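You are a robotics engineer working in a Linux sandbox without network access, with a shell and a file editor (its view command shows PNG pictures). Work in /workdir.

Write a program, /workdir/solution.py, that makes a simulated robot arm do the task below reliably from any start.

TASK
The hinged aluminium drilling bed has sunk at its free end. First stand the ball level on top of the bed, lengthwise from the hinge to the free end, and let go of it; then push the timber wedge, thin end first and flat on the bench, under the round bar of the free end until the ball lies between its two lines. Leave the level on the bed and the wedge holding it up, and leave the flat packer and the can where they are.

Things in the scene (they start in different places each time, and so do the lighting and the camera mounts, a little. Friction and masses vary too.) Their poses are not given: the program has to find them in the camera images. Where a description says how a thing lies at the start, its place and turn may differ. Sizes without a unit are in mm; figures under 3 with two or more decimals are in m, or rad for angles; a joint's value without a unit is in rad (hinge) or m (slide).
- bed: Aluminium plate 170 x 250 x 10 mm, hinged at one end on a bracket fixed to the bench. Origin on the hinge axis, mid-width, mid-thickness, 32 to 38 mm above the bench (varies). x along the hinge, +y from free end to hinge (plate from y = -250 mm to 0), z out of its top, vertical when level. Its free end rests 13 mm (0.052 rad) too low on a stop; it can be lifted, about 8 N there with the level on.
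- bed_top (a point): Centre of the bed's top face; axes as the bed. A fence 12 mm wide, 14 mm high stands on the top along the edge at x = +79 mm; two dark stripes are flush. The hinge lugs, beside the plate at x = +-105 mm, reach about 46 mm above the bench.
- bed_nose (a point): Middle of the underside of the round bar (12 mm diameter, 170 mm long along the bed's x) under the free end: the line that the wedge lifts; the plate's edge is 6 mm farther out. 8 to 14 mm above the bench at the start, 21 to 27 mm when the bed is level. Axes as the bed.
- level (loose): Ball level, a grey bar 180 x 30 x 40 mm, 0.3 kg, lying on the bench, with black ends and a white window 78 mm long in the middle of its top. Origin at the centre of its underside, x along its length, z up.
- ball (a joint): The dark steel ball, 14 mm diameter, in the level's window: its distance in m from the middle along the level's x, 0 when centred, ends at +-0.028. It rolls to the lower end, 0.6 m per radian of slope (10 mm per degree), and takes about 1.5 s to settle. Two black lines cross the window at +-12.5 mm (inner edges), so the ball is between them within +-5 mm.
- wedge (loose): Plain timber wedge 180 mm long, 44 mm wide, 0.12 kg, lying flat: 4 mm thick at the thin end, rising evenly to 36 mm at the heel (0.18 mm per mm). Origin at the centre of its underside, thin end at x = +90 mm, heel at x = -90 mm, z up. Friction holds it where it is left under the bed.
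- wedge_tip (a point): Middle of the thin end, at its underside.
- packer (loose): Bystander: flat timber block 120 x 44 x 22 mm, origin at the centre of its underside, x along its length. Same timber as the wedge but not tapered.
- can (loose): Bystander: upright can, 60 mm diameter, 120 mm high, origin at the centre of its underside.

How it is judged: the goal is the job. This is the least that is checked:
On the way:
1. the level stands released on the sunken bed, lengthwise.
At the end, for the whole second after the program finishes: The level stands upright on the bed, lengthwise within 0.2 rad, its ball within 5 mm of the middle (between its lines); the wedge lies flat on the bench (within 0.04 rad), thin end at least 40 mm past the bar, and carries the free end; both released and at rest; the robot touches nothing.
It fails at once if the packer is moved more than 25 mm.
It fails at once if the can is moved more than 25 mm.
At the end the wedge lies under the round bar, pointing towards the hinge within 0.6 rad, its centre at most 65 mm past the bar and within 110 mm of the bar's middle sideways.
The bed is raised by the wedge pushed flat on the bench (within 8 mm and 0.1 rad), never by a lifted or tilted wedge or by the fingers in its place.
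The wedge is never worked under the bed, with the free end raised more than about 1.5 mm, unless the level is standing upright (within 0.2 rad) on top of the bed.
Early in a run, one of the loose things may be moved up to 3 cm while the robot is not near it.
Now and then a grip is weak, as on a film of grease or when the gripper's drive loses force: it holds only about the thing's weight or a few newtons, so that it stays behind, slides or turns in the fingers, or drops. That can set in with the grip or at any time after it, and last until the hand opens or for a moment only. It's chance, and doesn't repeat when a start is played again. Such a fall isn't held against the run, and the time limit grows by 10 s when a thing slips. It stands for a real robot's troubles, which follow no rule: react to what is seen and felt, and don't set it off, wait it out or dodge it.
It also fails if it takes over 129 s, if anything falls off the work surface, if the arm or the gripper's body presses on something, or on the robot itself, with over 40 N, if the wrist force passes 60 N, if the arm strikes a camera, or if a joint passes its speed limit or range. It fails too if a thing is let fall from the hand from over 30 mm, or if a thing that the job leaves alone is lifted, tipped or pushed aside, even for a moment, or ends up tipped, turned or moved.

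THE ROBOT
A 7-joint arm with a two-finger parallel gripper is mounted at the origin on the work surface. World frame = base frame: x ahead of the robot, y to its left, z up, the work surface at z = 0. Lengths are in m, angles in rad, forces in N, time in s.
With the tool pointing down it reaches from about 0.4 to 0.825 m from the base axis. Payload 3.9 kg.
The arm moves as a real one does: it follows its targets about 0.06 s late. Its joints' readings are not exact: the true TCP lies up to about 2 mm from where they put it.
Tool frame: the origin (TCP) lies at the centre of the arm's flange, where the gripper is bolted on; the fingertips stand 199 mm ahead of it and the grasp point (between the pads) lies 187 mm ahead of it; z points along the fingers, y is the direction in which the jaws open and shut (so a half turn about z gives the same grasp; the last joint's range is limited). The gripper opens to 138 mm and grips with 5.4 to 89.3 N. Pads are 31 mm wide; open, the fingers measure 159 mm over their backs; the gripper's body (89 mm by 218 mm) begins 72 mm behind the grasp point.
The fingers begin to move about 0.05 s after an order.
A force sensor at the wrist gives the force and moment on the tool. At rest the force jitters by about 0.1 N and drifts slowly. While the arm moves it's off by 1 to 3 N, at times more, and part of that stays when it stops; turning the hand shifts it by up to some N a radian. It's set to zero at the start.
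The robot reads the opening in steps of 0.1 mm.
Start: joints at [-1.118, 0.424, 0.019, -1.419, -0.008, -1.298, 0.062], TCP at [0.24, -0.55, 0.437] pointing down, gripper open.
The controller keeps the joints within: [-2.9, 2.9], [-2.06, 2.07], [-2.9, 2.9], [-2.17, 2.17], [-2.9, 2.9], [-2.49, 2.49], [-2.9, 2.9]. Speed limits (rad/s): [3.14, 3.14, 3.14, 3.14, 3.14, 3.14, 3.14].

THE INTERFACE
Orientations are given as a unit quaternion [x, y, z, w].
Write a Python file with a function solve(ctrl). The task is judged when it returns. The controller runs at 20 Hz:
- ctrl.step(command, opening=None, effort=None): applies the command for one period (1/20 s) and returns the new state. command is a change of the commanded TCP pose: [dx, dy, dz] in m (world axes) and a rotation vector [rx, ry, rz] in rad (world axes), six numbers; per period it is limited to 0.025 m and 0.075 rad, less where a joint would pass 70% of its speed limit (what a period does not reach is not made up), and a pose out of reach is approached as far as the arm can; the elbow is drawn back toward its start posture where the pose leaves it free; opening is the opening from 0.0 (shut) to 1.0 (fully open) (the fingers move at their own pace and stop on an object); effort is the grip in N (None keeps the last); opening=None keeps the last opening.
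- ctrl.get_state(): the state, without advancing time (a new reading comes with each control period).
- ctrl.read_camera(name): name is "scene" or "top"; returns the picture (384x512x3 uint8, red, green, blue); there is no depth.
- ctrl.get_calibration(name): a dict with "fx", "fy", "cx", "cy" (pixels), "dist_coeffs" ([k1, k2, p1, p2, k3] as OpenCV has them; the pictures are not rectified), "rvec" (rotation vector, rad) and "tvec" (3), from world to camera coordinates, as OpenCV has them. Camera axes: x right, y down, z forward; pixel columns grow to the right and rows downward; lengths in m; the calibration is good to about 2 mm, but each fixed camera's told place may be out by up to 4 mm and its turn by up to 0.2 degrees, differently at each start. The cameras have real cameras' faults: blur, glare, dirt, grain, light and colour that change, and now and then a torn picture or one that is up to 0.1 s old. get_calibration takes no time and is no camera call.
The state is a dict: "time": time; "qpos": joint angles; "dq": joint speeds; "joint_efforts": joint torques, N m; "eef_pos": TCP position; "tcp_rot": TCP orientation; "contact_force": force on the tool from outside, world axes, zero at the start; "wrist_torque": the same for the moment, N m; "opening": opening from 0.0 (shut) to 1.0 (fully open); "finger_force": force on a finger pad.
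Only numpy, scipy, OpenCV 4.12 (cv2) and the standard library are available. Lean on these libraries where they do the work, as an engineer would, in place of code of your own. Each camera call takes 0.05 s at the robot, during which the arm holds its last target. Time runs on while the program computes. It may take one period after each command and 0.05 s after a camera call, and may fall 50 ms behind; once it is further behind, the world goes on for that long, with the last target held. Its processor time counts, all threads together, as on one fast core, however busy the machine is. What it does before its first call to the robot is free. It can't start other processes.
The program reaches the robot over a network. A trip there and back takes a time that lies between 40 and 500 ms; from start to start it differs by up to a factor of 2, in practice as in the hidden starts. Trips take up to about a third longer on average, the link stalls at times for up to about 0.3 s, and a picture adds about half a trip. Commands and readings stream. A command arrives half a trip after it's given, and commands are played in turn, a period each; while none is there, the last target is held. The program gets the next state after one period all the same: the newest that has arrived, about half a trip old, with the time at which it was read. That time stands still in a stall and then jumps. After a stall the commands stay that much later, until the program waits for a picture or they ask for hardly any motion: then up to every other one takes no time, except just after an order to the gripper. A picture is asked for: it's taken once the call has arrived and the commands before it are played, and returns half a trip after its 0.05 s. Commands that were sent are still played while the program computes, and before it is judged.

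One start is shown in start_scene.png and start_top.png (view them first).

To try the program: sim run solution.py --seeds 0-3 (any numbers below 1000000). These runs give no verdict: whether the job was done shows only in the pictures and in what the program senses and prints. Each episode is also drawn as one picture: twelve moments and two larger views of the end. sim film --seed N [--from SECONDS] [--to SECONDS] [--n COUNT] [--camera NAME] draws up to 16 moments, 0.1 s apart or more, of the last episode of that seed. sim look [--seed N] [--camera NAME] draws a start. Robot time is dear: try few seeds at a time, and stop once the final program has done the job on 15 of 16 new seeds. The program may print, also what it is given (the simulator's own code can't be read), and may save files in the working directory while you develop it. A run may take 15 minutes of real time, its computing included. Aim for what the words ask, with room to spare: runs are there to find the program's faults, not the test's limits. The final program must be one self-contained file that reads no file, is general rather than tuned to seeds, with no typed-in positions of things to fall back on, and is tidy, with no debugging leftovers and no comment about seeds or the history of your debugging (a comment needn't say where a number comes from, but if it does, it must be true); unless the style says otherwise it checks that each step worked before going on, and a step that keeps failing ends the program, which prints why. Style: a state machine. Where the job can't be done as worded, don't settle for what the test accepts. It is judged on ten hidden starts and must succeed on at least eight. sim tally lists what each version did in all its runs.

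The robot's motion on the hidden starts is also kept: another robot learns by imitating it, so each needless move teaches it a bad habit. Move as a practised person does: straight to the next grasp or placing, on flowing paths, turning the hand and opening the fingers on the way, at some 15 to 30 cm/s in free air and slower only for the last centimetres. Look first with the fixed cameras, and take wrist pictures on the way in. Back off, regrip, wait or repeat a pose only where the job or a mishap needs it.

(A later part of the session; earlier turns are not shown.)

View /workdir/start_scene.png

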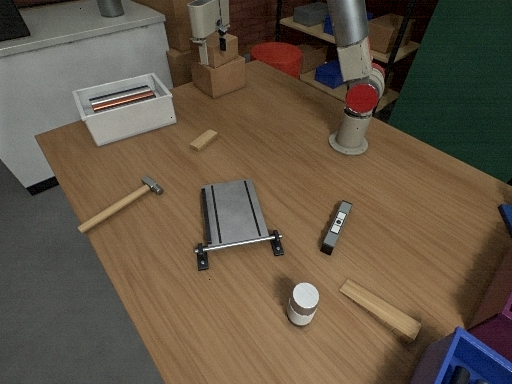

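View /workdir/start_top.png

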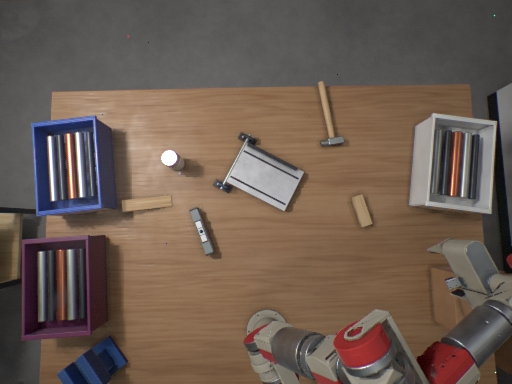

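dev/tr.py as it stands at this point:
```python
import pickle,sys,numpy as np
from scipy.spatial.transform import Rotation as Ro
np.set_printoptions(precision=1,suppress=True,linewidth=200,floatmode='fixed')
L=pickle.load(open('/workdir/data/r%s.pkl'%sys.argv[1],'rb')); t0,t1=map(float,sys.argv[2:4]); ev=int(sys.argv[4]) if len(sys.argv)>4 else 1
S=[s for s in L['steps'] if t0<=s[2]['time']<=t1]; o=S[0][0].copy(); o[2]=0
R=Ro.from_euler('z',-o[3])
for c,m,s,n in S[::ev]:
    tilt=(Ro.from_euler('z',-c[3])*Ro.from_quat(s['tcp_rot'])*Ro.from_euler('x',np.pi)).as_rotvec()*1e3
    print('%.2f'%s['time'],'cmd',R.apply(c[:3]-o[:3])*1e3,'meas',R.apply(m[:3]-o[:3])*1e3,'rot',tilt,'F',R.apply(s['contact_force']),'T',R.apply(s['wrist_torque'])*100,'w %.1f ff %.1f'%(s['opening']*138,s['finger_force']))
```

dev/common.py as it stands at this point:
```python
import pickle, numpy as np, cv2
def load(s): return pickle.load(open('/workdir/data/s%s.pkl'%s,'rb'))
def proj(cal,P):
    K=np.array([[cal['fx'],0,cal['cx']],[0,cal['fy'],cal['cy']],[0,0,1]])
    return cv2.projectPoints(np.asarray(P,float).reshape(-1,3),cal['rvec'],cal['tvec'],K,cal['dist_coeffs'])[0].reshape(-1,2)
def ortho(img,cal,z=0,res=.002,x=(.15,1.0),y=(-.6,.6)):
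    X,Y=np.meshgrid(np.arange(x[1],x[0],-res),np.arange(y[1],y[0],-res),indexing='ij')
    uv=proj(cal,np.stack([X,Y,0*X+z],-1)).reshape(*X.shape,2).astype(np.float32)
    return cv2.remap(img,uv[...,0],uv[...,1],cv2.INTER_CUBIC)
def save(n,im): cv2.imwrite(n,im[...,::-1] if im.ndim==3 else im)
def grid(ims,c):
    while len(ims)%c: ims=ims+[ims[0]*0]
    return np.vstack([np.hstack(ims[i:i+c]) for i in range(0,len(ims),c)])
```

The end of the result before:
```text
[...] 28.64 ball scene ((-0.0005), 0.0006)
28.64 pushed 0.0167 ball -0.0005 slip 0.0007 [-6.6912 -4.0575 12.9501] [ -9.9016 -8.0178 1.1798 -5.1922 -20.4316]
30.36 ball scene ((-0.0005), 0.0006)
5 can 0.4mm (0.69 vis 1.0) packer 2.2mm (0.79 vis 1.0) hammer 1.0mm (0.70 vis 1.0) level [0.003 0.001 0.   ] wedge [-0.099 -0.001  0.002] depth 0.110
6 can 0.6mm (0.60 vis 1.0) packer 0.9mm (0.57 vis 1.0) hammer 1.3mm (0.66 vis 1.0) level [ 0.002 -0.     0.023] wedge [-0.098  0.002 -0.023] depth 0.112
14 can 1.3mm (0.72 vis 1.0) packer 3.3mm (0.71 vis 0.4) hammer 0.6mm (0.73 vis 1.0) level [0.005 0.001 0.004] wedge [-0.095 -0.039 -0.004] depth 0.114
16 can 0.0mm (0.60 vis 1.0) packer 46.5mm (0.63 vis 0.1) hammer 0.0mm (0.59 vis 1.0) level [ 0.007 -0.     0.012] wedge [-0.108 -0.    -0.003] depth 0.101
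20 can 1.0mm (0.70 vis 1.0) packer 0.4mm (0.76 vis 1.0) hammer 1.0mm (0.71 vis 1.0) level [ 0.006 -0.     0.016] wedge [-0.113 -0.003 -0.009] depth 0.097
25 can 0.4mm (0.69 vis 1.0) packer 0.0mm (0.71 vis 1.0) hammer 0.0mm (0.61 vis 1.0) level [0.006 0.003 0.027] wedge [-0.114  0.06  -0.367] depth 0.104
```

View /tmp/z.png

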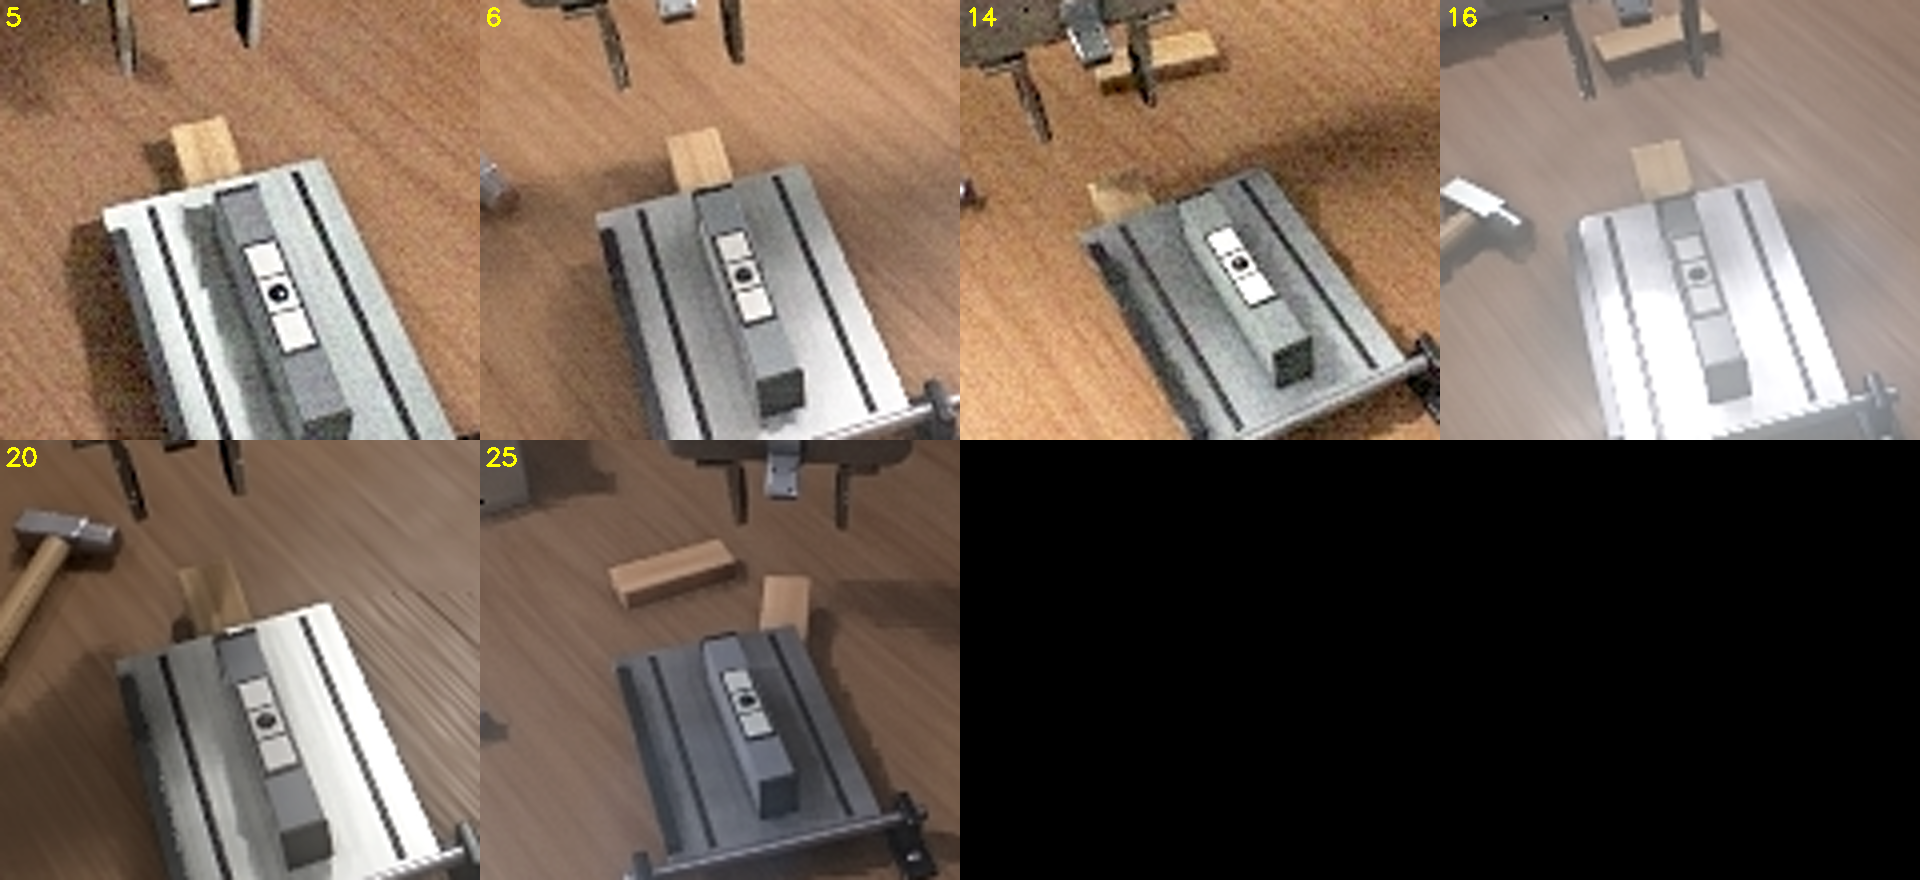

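```bash
cd /workdir; sim film --seed 14 --from 5 --to 9.5 --n 16 --camera scene; cd dev; python3 tr.py 14 5.2 8.2 2; echo; python3 tr.py 5 16.2 17.5; echo;  python3 tr.py 16 25 26.2 2;echo; python3 tr.py 16 29.5 32.4 3
```

```text
picture: /workdir/pics/part_0_14.png
5.41 cmd [  0.0   0.0 105.9] meas [  0.5  -0.4 106.2] rot [ 0.1 -0.7 -0.8] F [-0.1  0.0 -1.4] T [ 0.9  0.2 -0.8] w 70.0 ff 0.0
5.52 cmd [  0.0   0.0 102.7] meas [  0.4  -0.4 106.2] rot [ 0.1 -0.6 -0.8] F [ 0.0  0.1 -1.4] T [0.3 0.8 1.0] w 70.0 ff 0.0
5.61 cmd [ 0.0  0.0 92.2] meas [  0.4  -0.4 106.2] rot [ 0.1 -0.5 -0.7] F [ 0.1  0.2 -1.6] T [0.3 0.3 0.1] w 70.0 ff 0.0
5.71 cmd [ 0.0  0.0 75.0] meas [  0.4  -0.3 106.1] rot [-0.2 -0.1 -0.7] F [-0.0  0.3 -1.2] T [2.4 2.1 0.6] w 70.0 ff 0.0
5.82 cmd [ 0.0  0.0 54.9] meas [  0.8  -1.0 103.1] rot [-3.7 -1.9 -0.8] F [ 0.3 -0.1 -0.5] T [-0.2 -0.6  0.9] w 70.0 ff 0.0
5.92 cmd [ 0.0  0.0 37.0] meas [-0.7  4.0 94.1] rot [ 7.0  2.1 -1.6] F [-0.4 -0.0 -0.1] T [3.8 0.3 0.3] w 70.0 ff 0.0
6.01 cmd [ 0.0  0.0 25.4] meas [-2.3  5.1 78.2] rot [ 9.4  5.3 -1.2] F [-0.1 -0.8 -0.5] T [-1.3  0.7 -0.7] w 70.0 ff 0.0
6.12 cmd [ 0.0  0.0 21.2] meas [-2.1  2.0 55.9] rot [ 0.4  3.4 -0.8] F [-0.2 -1.2 -2.1] T [-8.3 -2.1  0.4] w 70.0 ff 0.0
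6.22 cmd [ 0.0  0.0 21.0] meas [-2.1  2.0 37.9] rot [-0.2  3.2 -0.9] F [ 0.1  0.8 -2.6] T [ 1.2 -0.3  0.7] w 70.0 ff 0.0
6.32 cmd [ 0.0  0.0 21.0] meas [-1.8  1.6 26.3] rot [-0.3  2.5 -1.4] F [-0.6 -0.2 -2.7] T [2.2 3.2 0.3] w 70.0 ff 0.0
6.42 cmd [ 0.0  0.0 21.0] meas [-0.6  1.2 22.2] rot [ 0.4 -0.2  0.3] F [-0.1 -0.1 -2.2] T [-1.2  0.8  0.4] w 70.0 ff 0.0
6.51 cmd [ 0.0  0.0 21.0] meas [-0.2  1.2 22.1] rot [ 1.9 -0.6  0.8] F [ 0.1  0.3 -1.3] T [ 1.6 -0.3  0.4] w 64.1 ff 0.0
6.61 cmd [ 0.0  0.0 21.0] meas [-0.1  0.5 22.1] rot [ 1.4 -0.4  0.6] F [-0.0 -0.0 -1.3] T [-0.7  0.4 -0.4] w 40.5 ff 0.0
6.72 cmd [ 0.0  0.0 21.0] meas [-0.1  0.4 22.1] rot [ 2.0 -0.1  0.9] F [-0.3  0.5  1.8] T [ 1.4  0.8 -0.8] w 30.2 ff 19.8
6.81 cmd [ 0.0  0.0 22.6] meas [-0.1  0.4 22.0] rot [2.8 0.2 0.9] F [-0.4  0.5  4.8] T [ 0.1 -1.6  1.5] w 30.2 ff 19.8
6.90 cmd [ 0.2  0.0 30.7] meas [-0.1  0.3 22.0] rot [3.6 0.4 1.1] F [-0.5  0.6  7.8] T [-1.2 -0.9 -0.2] w 30.2 ff 19.8
7.02 cmd [ 2.7  0.3 45.8] meas [-0.1  0.3 22.0] rot [4.7 0.8 4.0] F [-0.5  0.6  9.8] T [-1.2 -2.0  0.2] w 30.2 ff 19.8
7.11 cmd [ 9.8  1.1 63.9] meas [-0.1  0.3 22.0] rot [ 5.7  1.4 11.9] F [-0.4  1.4  8.8] T [19.9 -4.0 -1.3] w 30.2 ff 19.8
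7.20 cmd [22.7  2.4 79.3] meas [ 0.7 -3.6 22.7] rot [-6.2 -0.2 24.3] F [-0.7  0.8 -6.2] T [ 9.9  2.7 -3.0] w 30.2 ff 19.8
7.29 cmd [41.7  3.8 87.9] meas [ 3.9 -9.9 33.5] rot [-23.8  -6.6  55.7] F [ 1.5 -3.3 -4.7] T [-32.0 -29.4   3.6] w 30.1 ff 19.8
7.42 cmd [66.1  5.0 89.7] meas [ 7.5 -2.9 57.2] rot [-7.9  1.1 72.9] F [-1.5  1.0 -2.6] T [12.0  4.9 -0.5] w 30.1 ff 19.9
7.52 cmd [94.1  5.9 89.7] meas [20.2 -1.9 73.1] rot [-8.3  2.7 86.5] F [-1.2 -0.8 -3.3] T [-2.9 -2.0  1.0] w 30.1 ff 19.9
7.62 cmd [123.1   6.0  89.7] meas [39.6  0.8 83.7] rot [-5.8  6.0 97.5] F [-2.3 -0.4 -2.4] T [ 0.8 -2.5  1.3] w 30.1 ff 19.9
7.69 cmd [152.1   5.3  89.7] meas [57.9  2.7 86.4] rot [ -4.0   8.9 109.0] F [-1.0  0.8 -3.3] T [ 3.8 -7.0 -0.6] w 30.1 ff 19.9
7.80 cmd [181.0   3.2  89.7] meas [88.0  3.9 86.9] rot [ -5.5  13.1 107.7] F [-0.8 -0.4 -3.6] T [  1.9 -12.2   0.8] w 30.1 ff 19.9
7.92 cmd [209.9   0.1  89.7] meas [122.4   3.7  86.9] rot [ -6.5  18.0 101.2] F [-0.5 -0.3 -4.1] T [ -1.2 -19.3   0.7] w 30.1 ff 19.9
8.01 cmd [238.7  -3.0  89.7] meas [149.1   2.2  87.0] rot [ -7.1  22.2 103.4] F [-1.6  0.9 -2.8] T [  0.6 -18.9   0.9] w 30.1 ff 19.9
8.12 cmd [266.1  -5.2  89.7] meas [180.3  -0.3  88.1] rot [-6.8 27.5 98.3] F [ 0.2  0.7 -4.0] T [ -4.8 -18.3  -0.1] w 30.1 ff 19.9

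16.22 cmd [ 0.0  0.0 65.2] meas [ 2.8 -4.7 86.0] rot [-7.8 48.7 11.7] F [ 0.3  1.0 -5.2] T [ 7.9 -8.5 -3.0] w 30.1 ff 19.9
16.27 cmd [ 0.0  0.0 61.4] meas [ 2.5 -4.3 86.2] rot [-7.5 48.7  2.7] F [-0.1  0.9 -4.7] T [ 4.1 -5.4 -2.4] w 30.1 ff 19.9
16.32 cmd [ 0.0  0.0 59.6] meas [ 2.5 -3.9 85.8] rot [-7.2 47.5 -0.9] F [ 0.0  0.8 -3.8] T [ 5.0 -6.3 -3.3] w 30.1 ff 19.9
16.36 cmd [ 0.0  0.0 59.3] meas [ 2.7 -3.8 84.2] rot [-8.3 46.0 -1.6] F [ 1.7 -1.3 -2.4] T [-22.1 -27.6  -0.8] w 30.1 ff 19.9
16.42 cmd [ 0.0  0.0 59.1] meas [ 0.4 -1.0 80.2] rot [-2.9 49.9 -1.1] F [ 0.9  0.7 -4.0] T [ -2.3 -12.4  -2.7] w 30.1 ff 19.9
16.46 cmd [ 0.0  0.0 58.9] meas [-2.2  2.1 76.5] rot [ 5.3 56.0 -0.5] F [-1.1  1.9 -3.7] T [ 8.8 -0.2 -2.8] w 30.1 ff 19.9
16.48 cmd [ 0.0  0.0 58.6] meas [-3.4  3.5 73.8] rot [ 9.6 58.8 -0.2] F [-2.5  4.5 -5.5] T [49.0 21.5 -5.4] w 30.1 ff 19.9
16.57 cmd [ 0.0  0.0 58.4] meas [-1.6  1.2 64.4] rot [ 2.7 54.2 -0.1] F [-0.7  1.3 -7.5] T [ 7.2 -5.5 -0.8] w 30.1 ff 19.9
16.62 cmd [ 0.0  0.0 58.2] meas [ 0.7 -1.8 60.6] rot [-5.7 48.6 -0.5] F [ 1.2 -1.6 -6.7] T [-25.7 -23.9   0.1] w 30.1 ff 19.9
16.66 cmd [ 0.0  0.0 58.0] meas [ 1.2 -2.1 59.3] rot [-6.2 47.8 -0.5] F [ 1.3 -1.1 -6.3] T [-16.4 -24.0  -0.1] w 30.1 ff 19.9
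16.72 cmd [ 0.0  0.0 57.7] meas [ 0.2 -0.3 59.5] rot [-1.6 50.6 -0.3] F [-0.3  1.0 -4.1] T [ 8.2 -4.2 -1.6] w 30.1 ff 19.9
16.77 cmd [ 0.0  0.0 57.5] meas [-0.2  0.7 59.0] rot [ 1.0 52.0 -0.4] F [ 0.0  0.9 -4.1] T [ 9.2 -5.8 -2.7] w 30.1 ff 19.9
16.80 cmd [ 0.0  0.0 57.3] meas [-0.2  0.8 58.3] rot [ 1.3 52.2 -0.5] F [ 0.0  0.8 -5.3] T [ 9.1 -5.4 -2.1] w 30.1 ff 19.9
16.87 cmd [ 0.0  0.0 57.1] meas [ 0.6 -0.2 57.6] rot [-1.7 50.1 -0.6] F [ 0.2  0.7 -4.5] T [ 6.6 -6.3 -2.2] w 30.1 ff 19.9
16.92 cmd [ 0.0  0.0 56.8] meas [ 1.1 -1.0 56.9] rot [-3.8 48.5 -0.6] F [ 0.8  0.2 -5.0] T [ -2.1 -13.0  -1.2] w 30.1 ff 19.9
16.97 cmd [ 0.0  0.0 56.6] meas [ 1.1 -1.0 56.1] rot [-3.9 48.5 -0.6] F [-0.0  0.7 -5.3] T [ 2.6 -8.2 -1.4] w 30.1 ff 19.9
17.02 cmd [ 0.0  0.0 56.4] meas [ 1.0 -0.9 55.9] rot [-3.4 48.7 -0.4] F [ 0.1  0.3 -4.0] T [ 0.5 -7.0 -0.1] w 30.1 ff 19.9
17.05 cmd [ 0.0  0.0 56.2] meas [ 0.8 -0.7 55.7] rot [-3.0 48.9  0.1] F [ 0.4  0.5 -3.2] T [ 2.4  1.1 -0.8] w 30.1 ff 19.9
17.12 cmd [ 0.0  0.0 55.9] meas [ 0.8 -0.4 55.5] rot [-2.4 49.1  3.5] F [0.9 0.1 0.5] T [-3.1  7.8 -0.1] w 30.1 ff 19.9
17.17 cmd [ 0.0  0.0 55.7] meas [ 0.8 -0.2 55.5] rot [-2.1 49.2  4.0] F [ 1.0 -0.1  1.3] T [-10.3   4.0  -0.1] w 30.1 ff 19.9
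17.20 cmd [ 0.0  0.0 55.5] meas [ 0.8 -0.2 55.5] rot [-1.9 49.3  4.0] F [ 1.2 -0.4  1.3] T [-11.0  -0.2  -1.3] w 30.1 ff 19.9
17.25 cmd [ 0.0  0.0 55.5] meas [ 0.8 -0.2 55.5] rot [-1.6 49.6  4.0] F [ 1.1 -0.3  1.1] T [-9.7 -1.4 -0.7] w 30.1 ff 19.9
17.32 cmd [ 0.0  0.0 55.5] meas [ 0.8 -0.2 55.5] rot [-1.2 50.0  4.0] F [ 1.2 -0.3  0.8] T [-8.2 -4.1 -0.5] w 30.1 ff 19.9
17.34 cmd [ 0.0  0.0 55.5] meas [ 0.8 -0.2 55.5] rot [-1.1 50.1  4.0] F [ 1.1 -0.3  0.8] T [-9.0 -4.5  0.0] w 30.1 ff 19.9
17.41 cmd [ 0.0 -0.0 55.5] meas [ 0.8 -0.2 55.5] rot [-0.9 50.5  3.9] F [ 1.1 -0.4  0.9] T [-11.0  -6.6   1.3] w 30.1 ff 19.9
17.46 cmd [ 0.0 -0.0 55.8] meas [ 0.8 -0.2 55.5] rot [-0.7 50.7  3.7] F [ 1.3 -0.5  1.1] T [-12.1  -8.9   5.4] w 30.1 ff 19.9

25.00 cmd [ 0.0  0.0 18.2] meas [-2.0  5.1 58.8] rot [ 5.4 -1.4  4.7] F [ 0.2  0.2 -1.0] T [ 4.0  4.4 -2.5] w 84.0 ff 0.0
25.11 cmd [ 0.0  0.0 18.0] meas [-2.2  4.1 38.5] rot [ 2.7 -0.5  4.8] F [ 0.3  0.6 -3.1] T [ 4.0 -1.8 -1.4] w 84.0 ff 0.0
25.21 cmd [ 0.0  0.0 18.0] meas [-2.3  3.3 24.9] rot [1.6 0.1 4.4] F [ 0.1  0.5 -2.4] T [ 3.8 -1.2 -0.7] w 84.0 ff 0.0
25.31 cmd [ 0.0  0.0 18.0] meas [-2.0  2.1 19.0] rot [0.7 0.6 3.3] F [-0.2  0.2 -2.5] T [ 2.3 -0.6 -0.7] w 84.0 ff 0.0
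25.41 cmd [ 0.0  0.0 18.0] meas [-1.0  1.5 18.8] rot [ 1.5 -0.6  2.1] F [ 0.3  0.0 -1.0] T [ 4.0 -1.8 -1.4] w 80.9 ff 0.0
25.51 cmd [ 0.0  0.0 18.0] meas [-0.9  0.4 18.5] rot [0.4 0.0 1.0] F [ 0.3 -0.1 -1.6] T [ 1.3 -0.8 -0.4] w 58.7 ff 0.0
25.60 cmd [ 0.0  0.0 18.0] meas [-0.9  0.2 18.6] rot [0.6 0.3 0.6] F [ 0.6  0.3 -0.1] T [-0.2 -9.6 -0.6] w 44.4 ff 23.8
25.68 cmd [ 0.0  0.0 18.2] meas [-0.9  0.2 18.6] rot [1.4 0.4 0.6] F [0.5 0.4 1.4] T [ 0.1 -8.6 -1.3] w 44.4 ff 23.8
25.81 cmd [ 0.0  0.0 22.8] meas [-0.9  0.1 18.6] rot [2.1 0.1 0.8] F [0.5 0.5 5.1] T [ -2.9 -11.4  -2.3] w 44.4 ff 23.8
25.90 cmd [-0.1 -1.1 34.8] meas [-0.9  0.1 18.6] rot [ 2.5 -0.5  2.0] F [0.6 0.6 7.3] T [ -5.8 -14.1  -3.3] w 44.4 ff 23.8
26.01 cmd [-0.5 -5.8 51.6] meas [-0.9  0.1 18.6] rot [ 3.2 -1.0  6.7] F [0.8 0.5 7.2] T [ -5.5 -18.5  -3.7] w 44.4 ff 23.8
26.07 cmd [ -1.4 -15.9  67.4] meas [-1.0  0.1 18.6] rot [ 3.2 -0.5 16.6] F [1.3 0.5 3.9] T [ -0.6 -24.1  -0.4] w 44.4 ff 23.8
26.19 cmd [ -2.9 -31.8  77.3] meas [-5.8 -3.1 20.3] rot [-7.1 15.1 33.1] F [-3.7  1.6 -6.4] T [23.4 38.3  0.3] w 44.4 ff 23.8

29.50 cmd [ 0.0  0.0 44.9] meas [ 6.5 -9.6 83.6] rot [ 9.4 -0.9  8.4] F [ 0.4  0.3 -2.1] T [  1.4 -11.5   0.8] w 44.4 ff 23.8
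29.62 cmd [ 0.0  0.0 24.9] meas [ 4.1 -2.9 77.9] rot [ 6.3  0.4 -5.1] F [ 0.0 -0.4 -1.1] T [ 1.3 -5.7  0.3] w 44.4 ff 23.8
29.79 cmd [ 0.0  0.0 20.0] meas [ 0.6  4.7 55.1] rot [11.6 -1.7  1.4] F [-0.2  0.8 -3.0] T [  9.4 -10.6   0.4] w 44.4 ff 23.8
29.95 cmd [ 0.0  0.0 19.4] meas [-3.1  3.7 30.2] rot [ 5.6 -0.1  6.0] F [-0.5  0.2 -3.3] T [-5.1 -5.1  2.3] w 44.4 ff 23.8
30.10 cmd [-0.0 -0.0 18.8] meas [-2.5  1.9 21.3] rot [ 2.4 -0.2  4.9] F [ 0.3 -0.6 -3.3] T [-6.1 -6.7  1.6] w 44.4 ff 23.8
30.24 cmd [-0.7  1.1 20.2] meas [ 0.4  1.0 19.5] rot [ 1.9 -1.1 -1.8] F [ 0.5 -0.3 -2.8] T [-1.7 -3.9  0.8] w 44.4 ff 23.8
30.41 cmd [-1.1  1.5 20.9] meas [ 1.4  0.2 18.6] rot [-0.9 -0.6 -3.6] F [-0.3 -0.9  8.0] T [ 7.2 23.4  0.4] w 44.4 ff 23.8
30.56 cmd [-2.9  1.5 20.9] meas [ 1.4  0.2 18.6] rot [-2.9 -1.9 -3.6] F [ 0.5 -1.1  6.6] T [ 2.7 10.3 -0.6] w 44.4 ff 23.8
30.70 cmd [-8.0  1.5 20.9] meas [ 1.5  0.3 18.7] rot [-4.4 -1.7 -3.7] F [ 0.5 -0.8  3.4] T [-0.9  6.3 -0.8] w 44.4 ff 23.8
30.84 cmd [-16.8   1.5  20.9] meas [ 1.5  0.2 18.7] rot [-2.2 -1.5 -3.8] F [ 0.6 -0.4  0.3] T [0.9 2.9 1.7] w 44.4 ff 23.8
31.01 cmd [-29.1   1.5  20.9] meas [-3.3 -0.8 19.1] rot [-3.4 -0.9 -7.6] F [ 0.6 -0.3 -2.7] T [-2.4 -4.3  1.7] w 44.4 ff 23.8
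31.15 cmd [-44.0   1.5  20.9] meas [-13.1   0.2  20.0] rot [-1.7 -0.7 -3.9] F [ 0.8 -0.2 -2.6] T [ -3.2 -10.6   2.8] w 44.4 ff 23.8
31.31 cmd [-60.2   1.5  20.9] meas [-27.1   0.9  20.7] rot [-0.5 -0.9 -1.2] F [ 0.3 -0.6 -3.1] T [-5.0 -8.1  1.0] w 44.4 ff 23.8
31.44 cmd [-76.1   1.5  20.9] meas [-40.5   1.2  21.0] rot [-0.1 -1.2  0.1] F [ 1.1 -0.4 -3.4] T [ -2.9 -24.5   0.2] w 44.4 ff 23.8
31.61 cmd [-90.2   1.5  20.9] meas [-49.3  -0.2  22.1] rot [ -1.1 -13.7  -2.5] F [ 5.9 -1.0 -3.8] T [  -4.8 -129.7   -0.2] w 44.4 ff 23.8
31.76 cmd [-101.4    1.5   20.9] meas [-61.0  -0.8  22.6] rot [ -0.8 -17.6  -6.4] F [ 6.5 -0.5 -4.9] T [  -0.7 -139.4    1.7] w 44.4 ff 23.8
31.91 cmd [-109.0    1.5   20.9] meas [-77.4  -0.5  22.1] rot [ -1.2 -15.4  -3.6] F [ 5.4 -0.2 -5.5] T [   3.1 -120.6    2.1] w 44.4 ff 23.8
32.06 cmd [-112.9    1.5   20.9] meas [-92.9  -0.0  21.2] rot [ -1.8 -11.3   1.9] F [ 5.3 -0.1 -5.1] T [   4.1 -113.4    2.7] w 44.4 ff 23.8
32.20 cmd [-113.9    1.5   20.9] meas [-104.9    0.2   20.5] rot [-2.3 -6.4  6.1] F [ 4.8 -0.1 -6.5] T [  3.7 -94.7   1.8] w 44.4 ff 23.8
32.35 cmd [-113.9    1.5   20.9] meas [-110.5    0.4   20.5] rot [-2.0 -4.0  6.5] F [ 4.3 -0.5 -7.7] T [  -3.9 -100.0    2.6] w 44.4 ff 23.8
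```

View /workdir/pics/part_0_14.png

```bash
cd /workdir/dev; python3 - <<'E'
from common import *
L=pickle.load(open('../data/r14.pkl','rb')); P=[p for p in L['pics'] if p[0]=='scene'][:3]
a=[cv2.resize(p[1][190:310,270:410],None,fx=4,fy=4,interpolation=cv2.INTER_CUBIC) for p in P]
L=pickle.load(open('../data/r16.pkl','rb')); P=[p for p in L['pics'] if p[0]=='scene']
a+=[cv2.resize(p[1][70:190,130:270],None,fx=4,fy=4,interpolation=cv2.INTER_CUBIC) for p in (P[0],P[4],P[-1])]
save('/tmp/z.png',grid(a,3))
E
python3 tr.py 16 30.05 30.5
```

View /tmp/z.png

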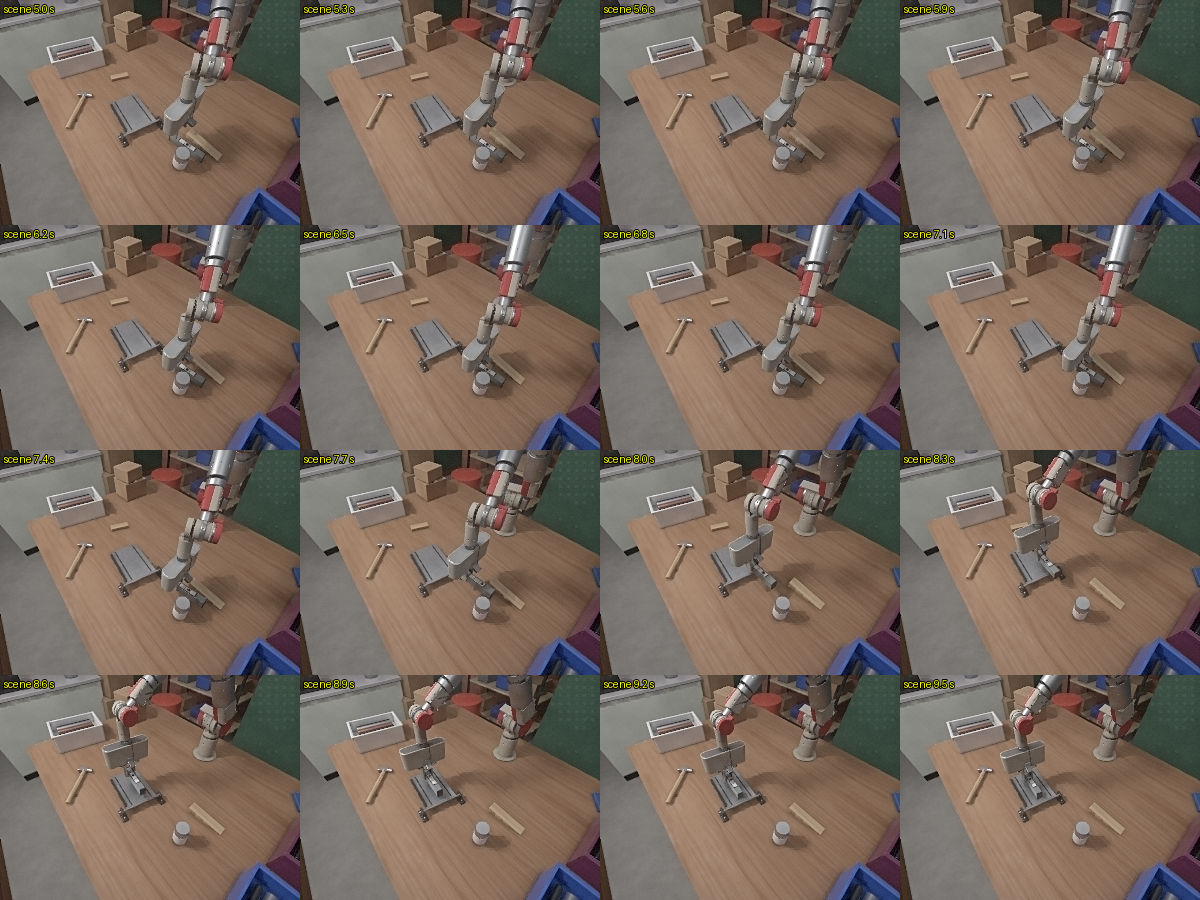

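```text
30.06 cmd [ 0.0  0.0 19.0] meas [-3.5  2.4 22.1] rot [2.9 0.5 6.0] F [-0.6 -0.2 -3.8] T [-3.6 -2.1  0.9] w 44.4 ff 23.8
30.10 cmd [ 0.0  0.0 18.8] meas [-2.5  1.9 21.3] rot [ 2.4 -0.2  4.9] F [ 0.3 -0.6 -3.3] T [-6.1 -6.7  1.6] w 44.4 ff 23.8
30.16 cmd [ 0.0  0.0 18.6] meas [-1.0  1.5 20.9] rot [ 2.3 -1.0  3.1] F [ 0.5 -0.5 -2.1] T [-3.5 -8.2  2.9] w 44.4 ff 23.8
30.21 cmd [-0.3  0.5 19.3] meas [-0.0  1.4 19.9] rot [ 2.8 -1.4  0.5] F [ 0.6 -0.1 -3.5] T [  5.3 -11.7   1.0] w 44.4 ff 23.8
30.24 cmd [-0.7  1.1 20.2] meas [ 0.4  1.0 19.5] rot [ 1.9 -1.1 -1.8] F [ 0.5 -0.3 -2.8] T [-1.7 -3.9  0.8] w 44.4 ff 23.8
30.30 cmd [-1.0  1.5 20.9] meas [ 1.1  0.2 18.8] rot [ 0.3 -0.7 -4.3] F [ 0.5 -0.2 -2.0] T [-1.7  2.8  0.1] w 44.4 ff 23.8
30.36 cmd [-1.0  1.5 20.9] meas [ 1.4  0.2 18.6] rot [-0.0 -0.3 -3.7] F [-0.2 -0.8  3.1] T [ 4.9 25.2  3.0] w 44.4 ff 23.8
30.41 cmd [-1.1  1.5 20.9] meas [ 1.4  0.2 18.6] rot [-0.9 -0.6 -3.6] F [-0.3 -0.9  8.0] T [ 7.2 23.4  0.4] w 44.4 ff 23.8
30.46 cmd [-1.5  1.5 20.9] meas [ 1.4  0.2 18.6] rot [-1.8 -1.1 -3.6] F [ 0.1 -1.2 11.0] T [ 7.0 18.9  1.0] w 44.4 ff 23.8
30.49 cmd [-2.0  1.5 20.9] meas [ 1.4  0.2 18.6] rot [-2.1 -1.4 -3.6] F [ 0.2 -1.1  9.5] T [ 7.1 19.0  0.3] w 44.4 ff 23.8
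```

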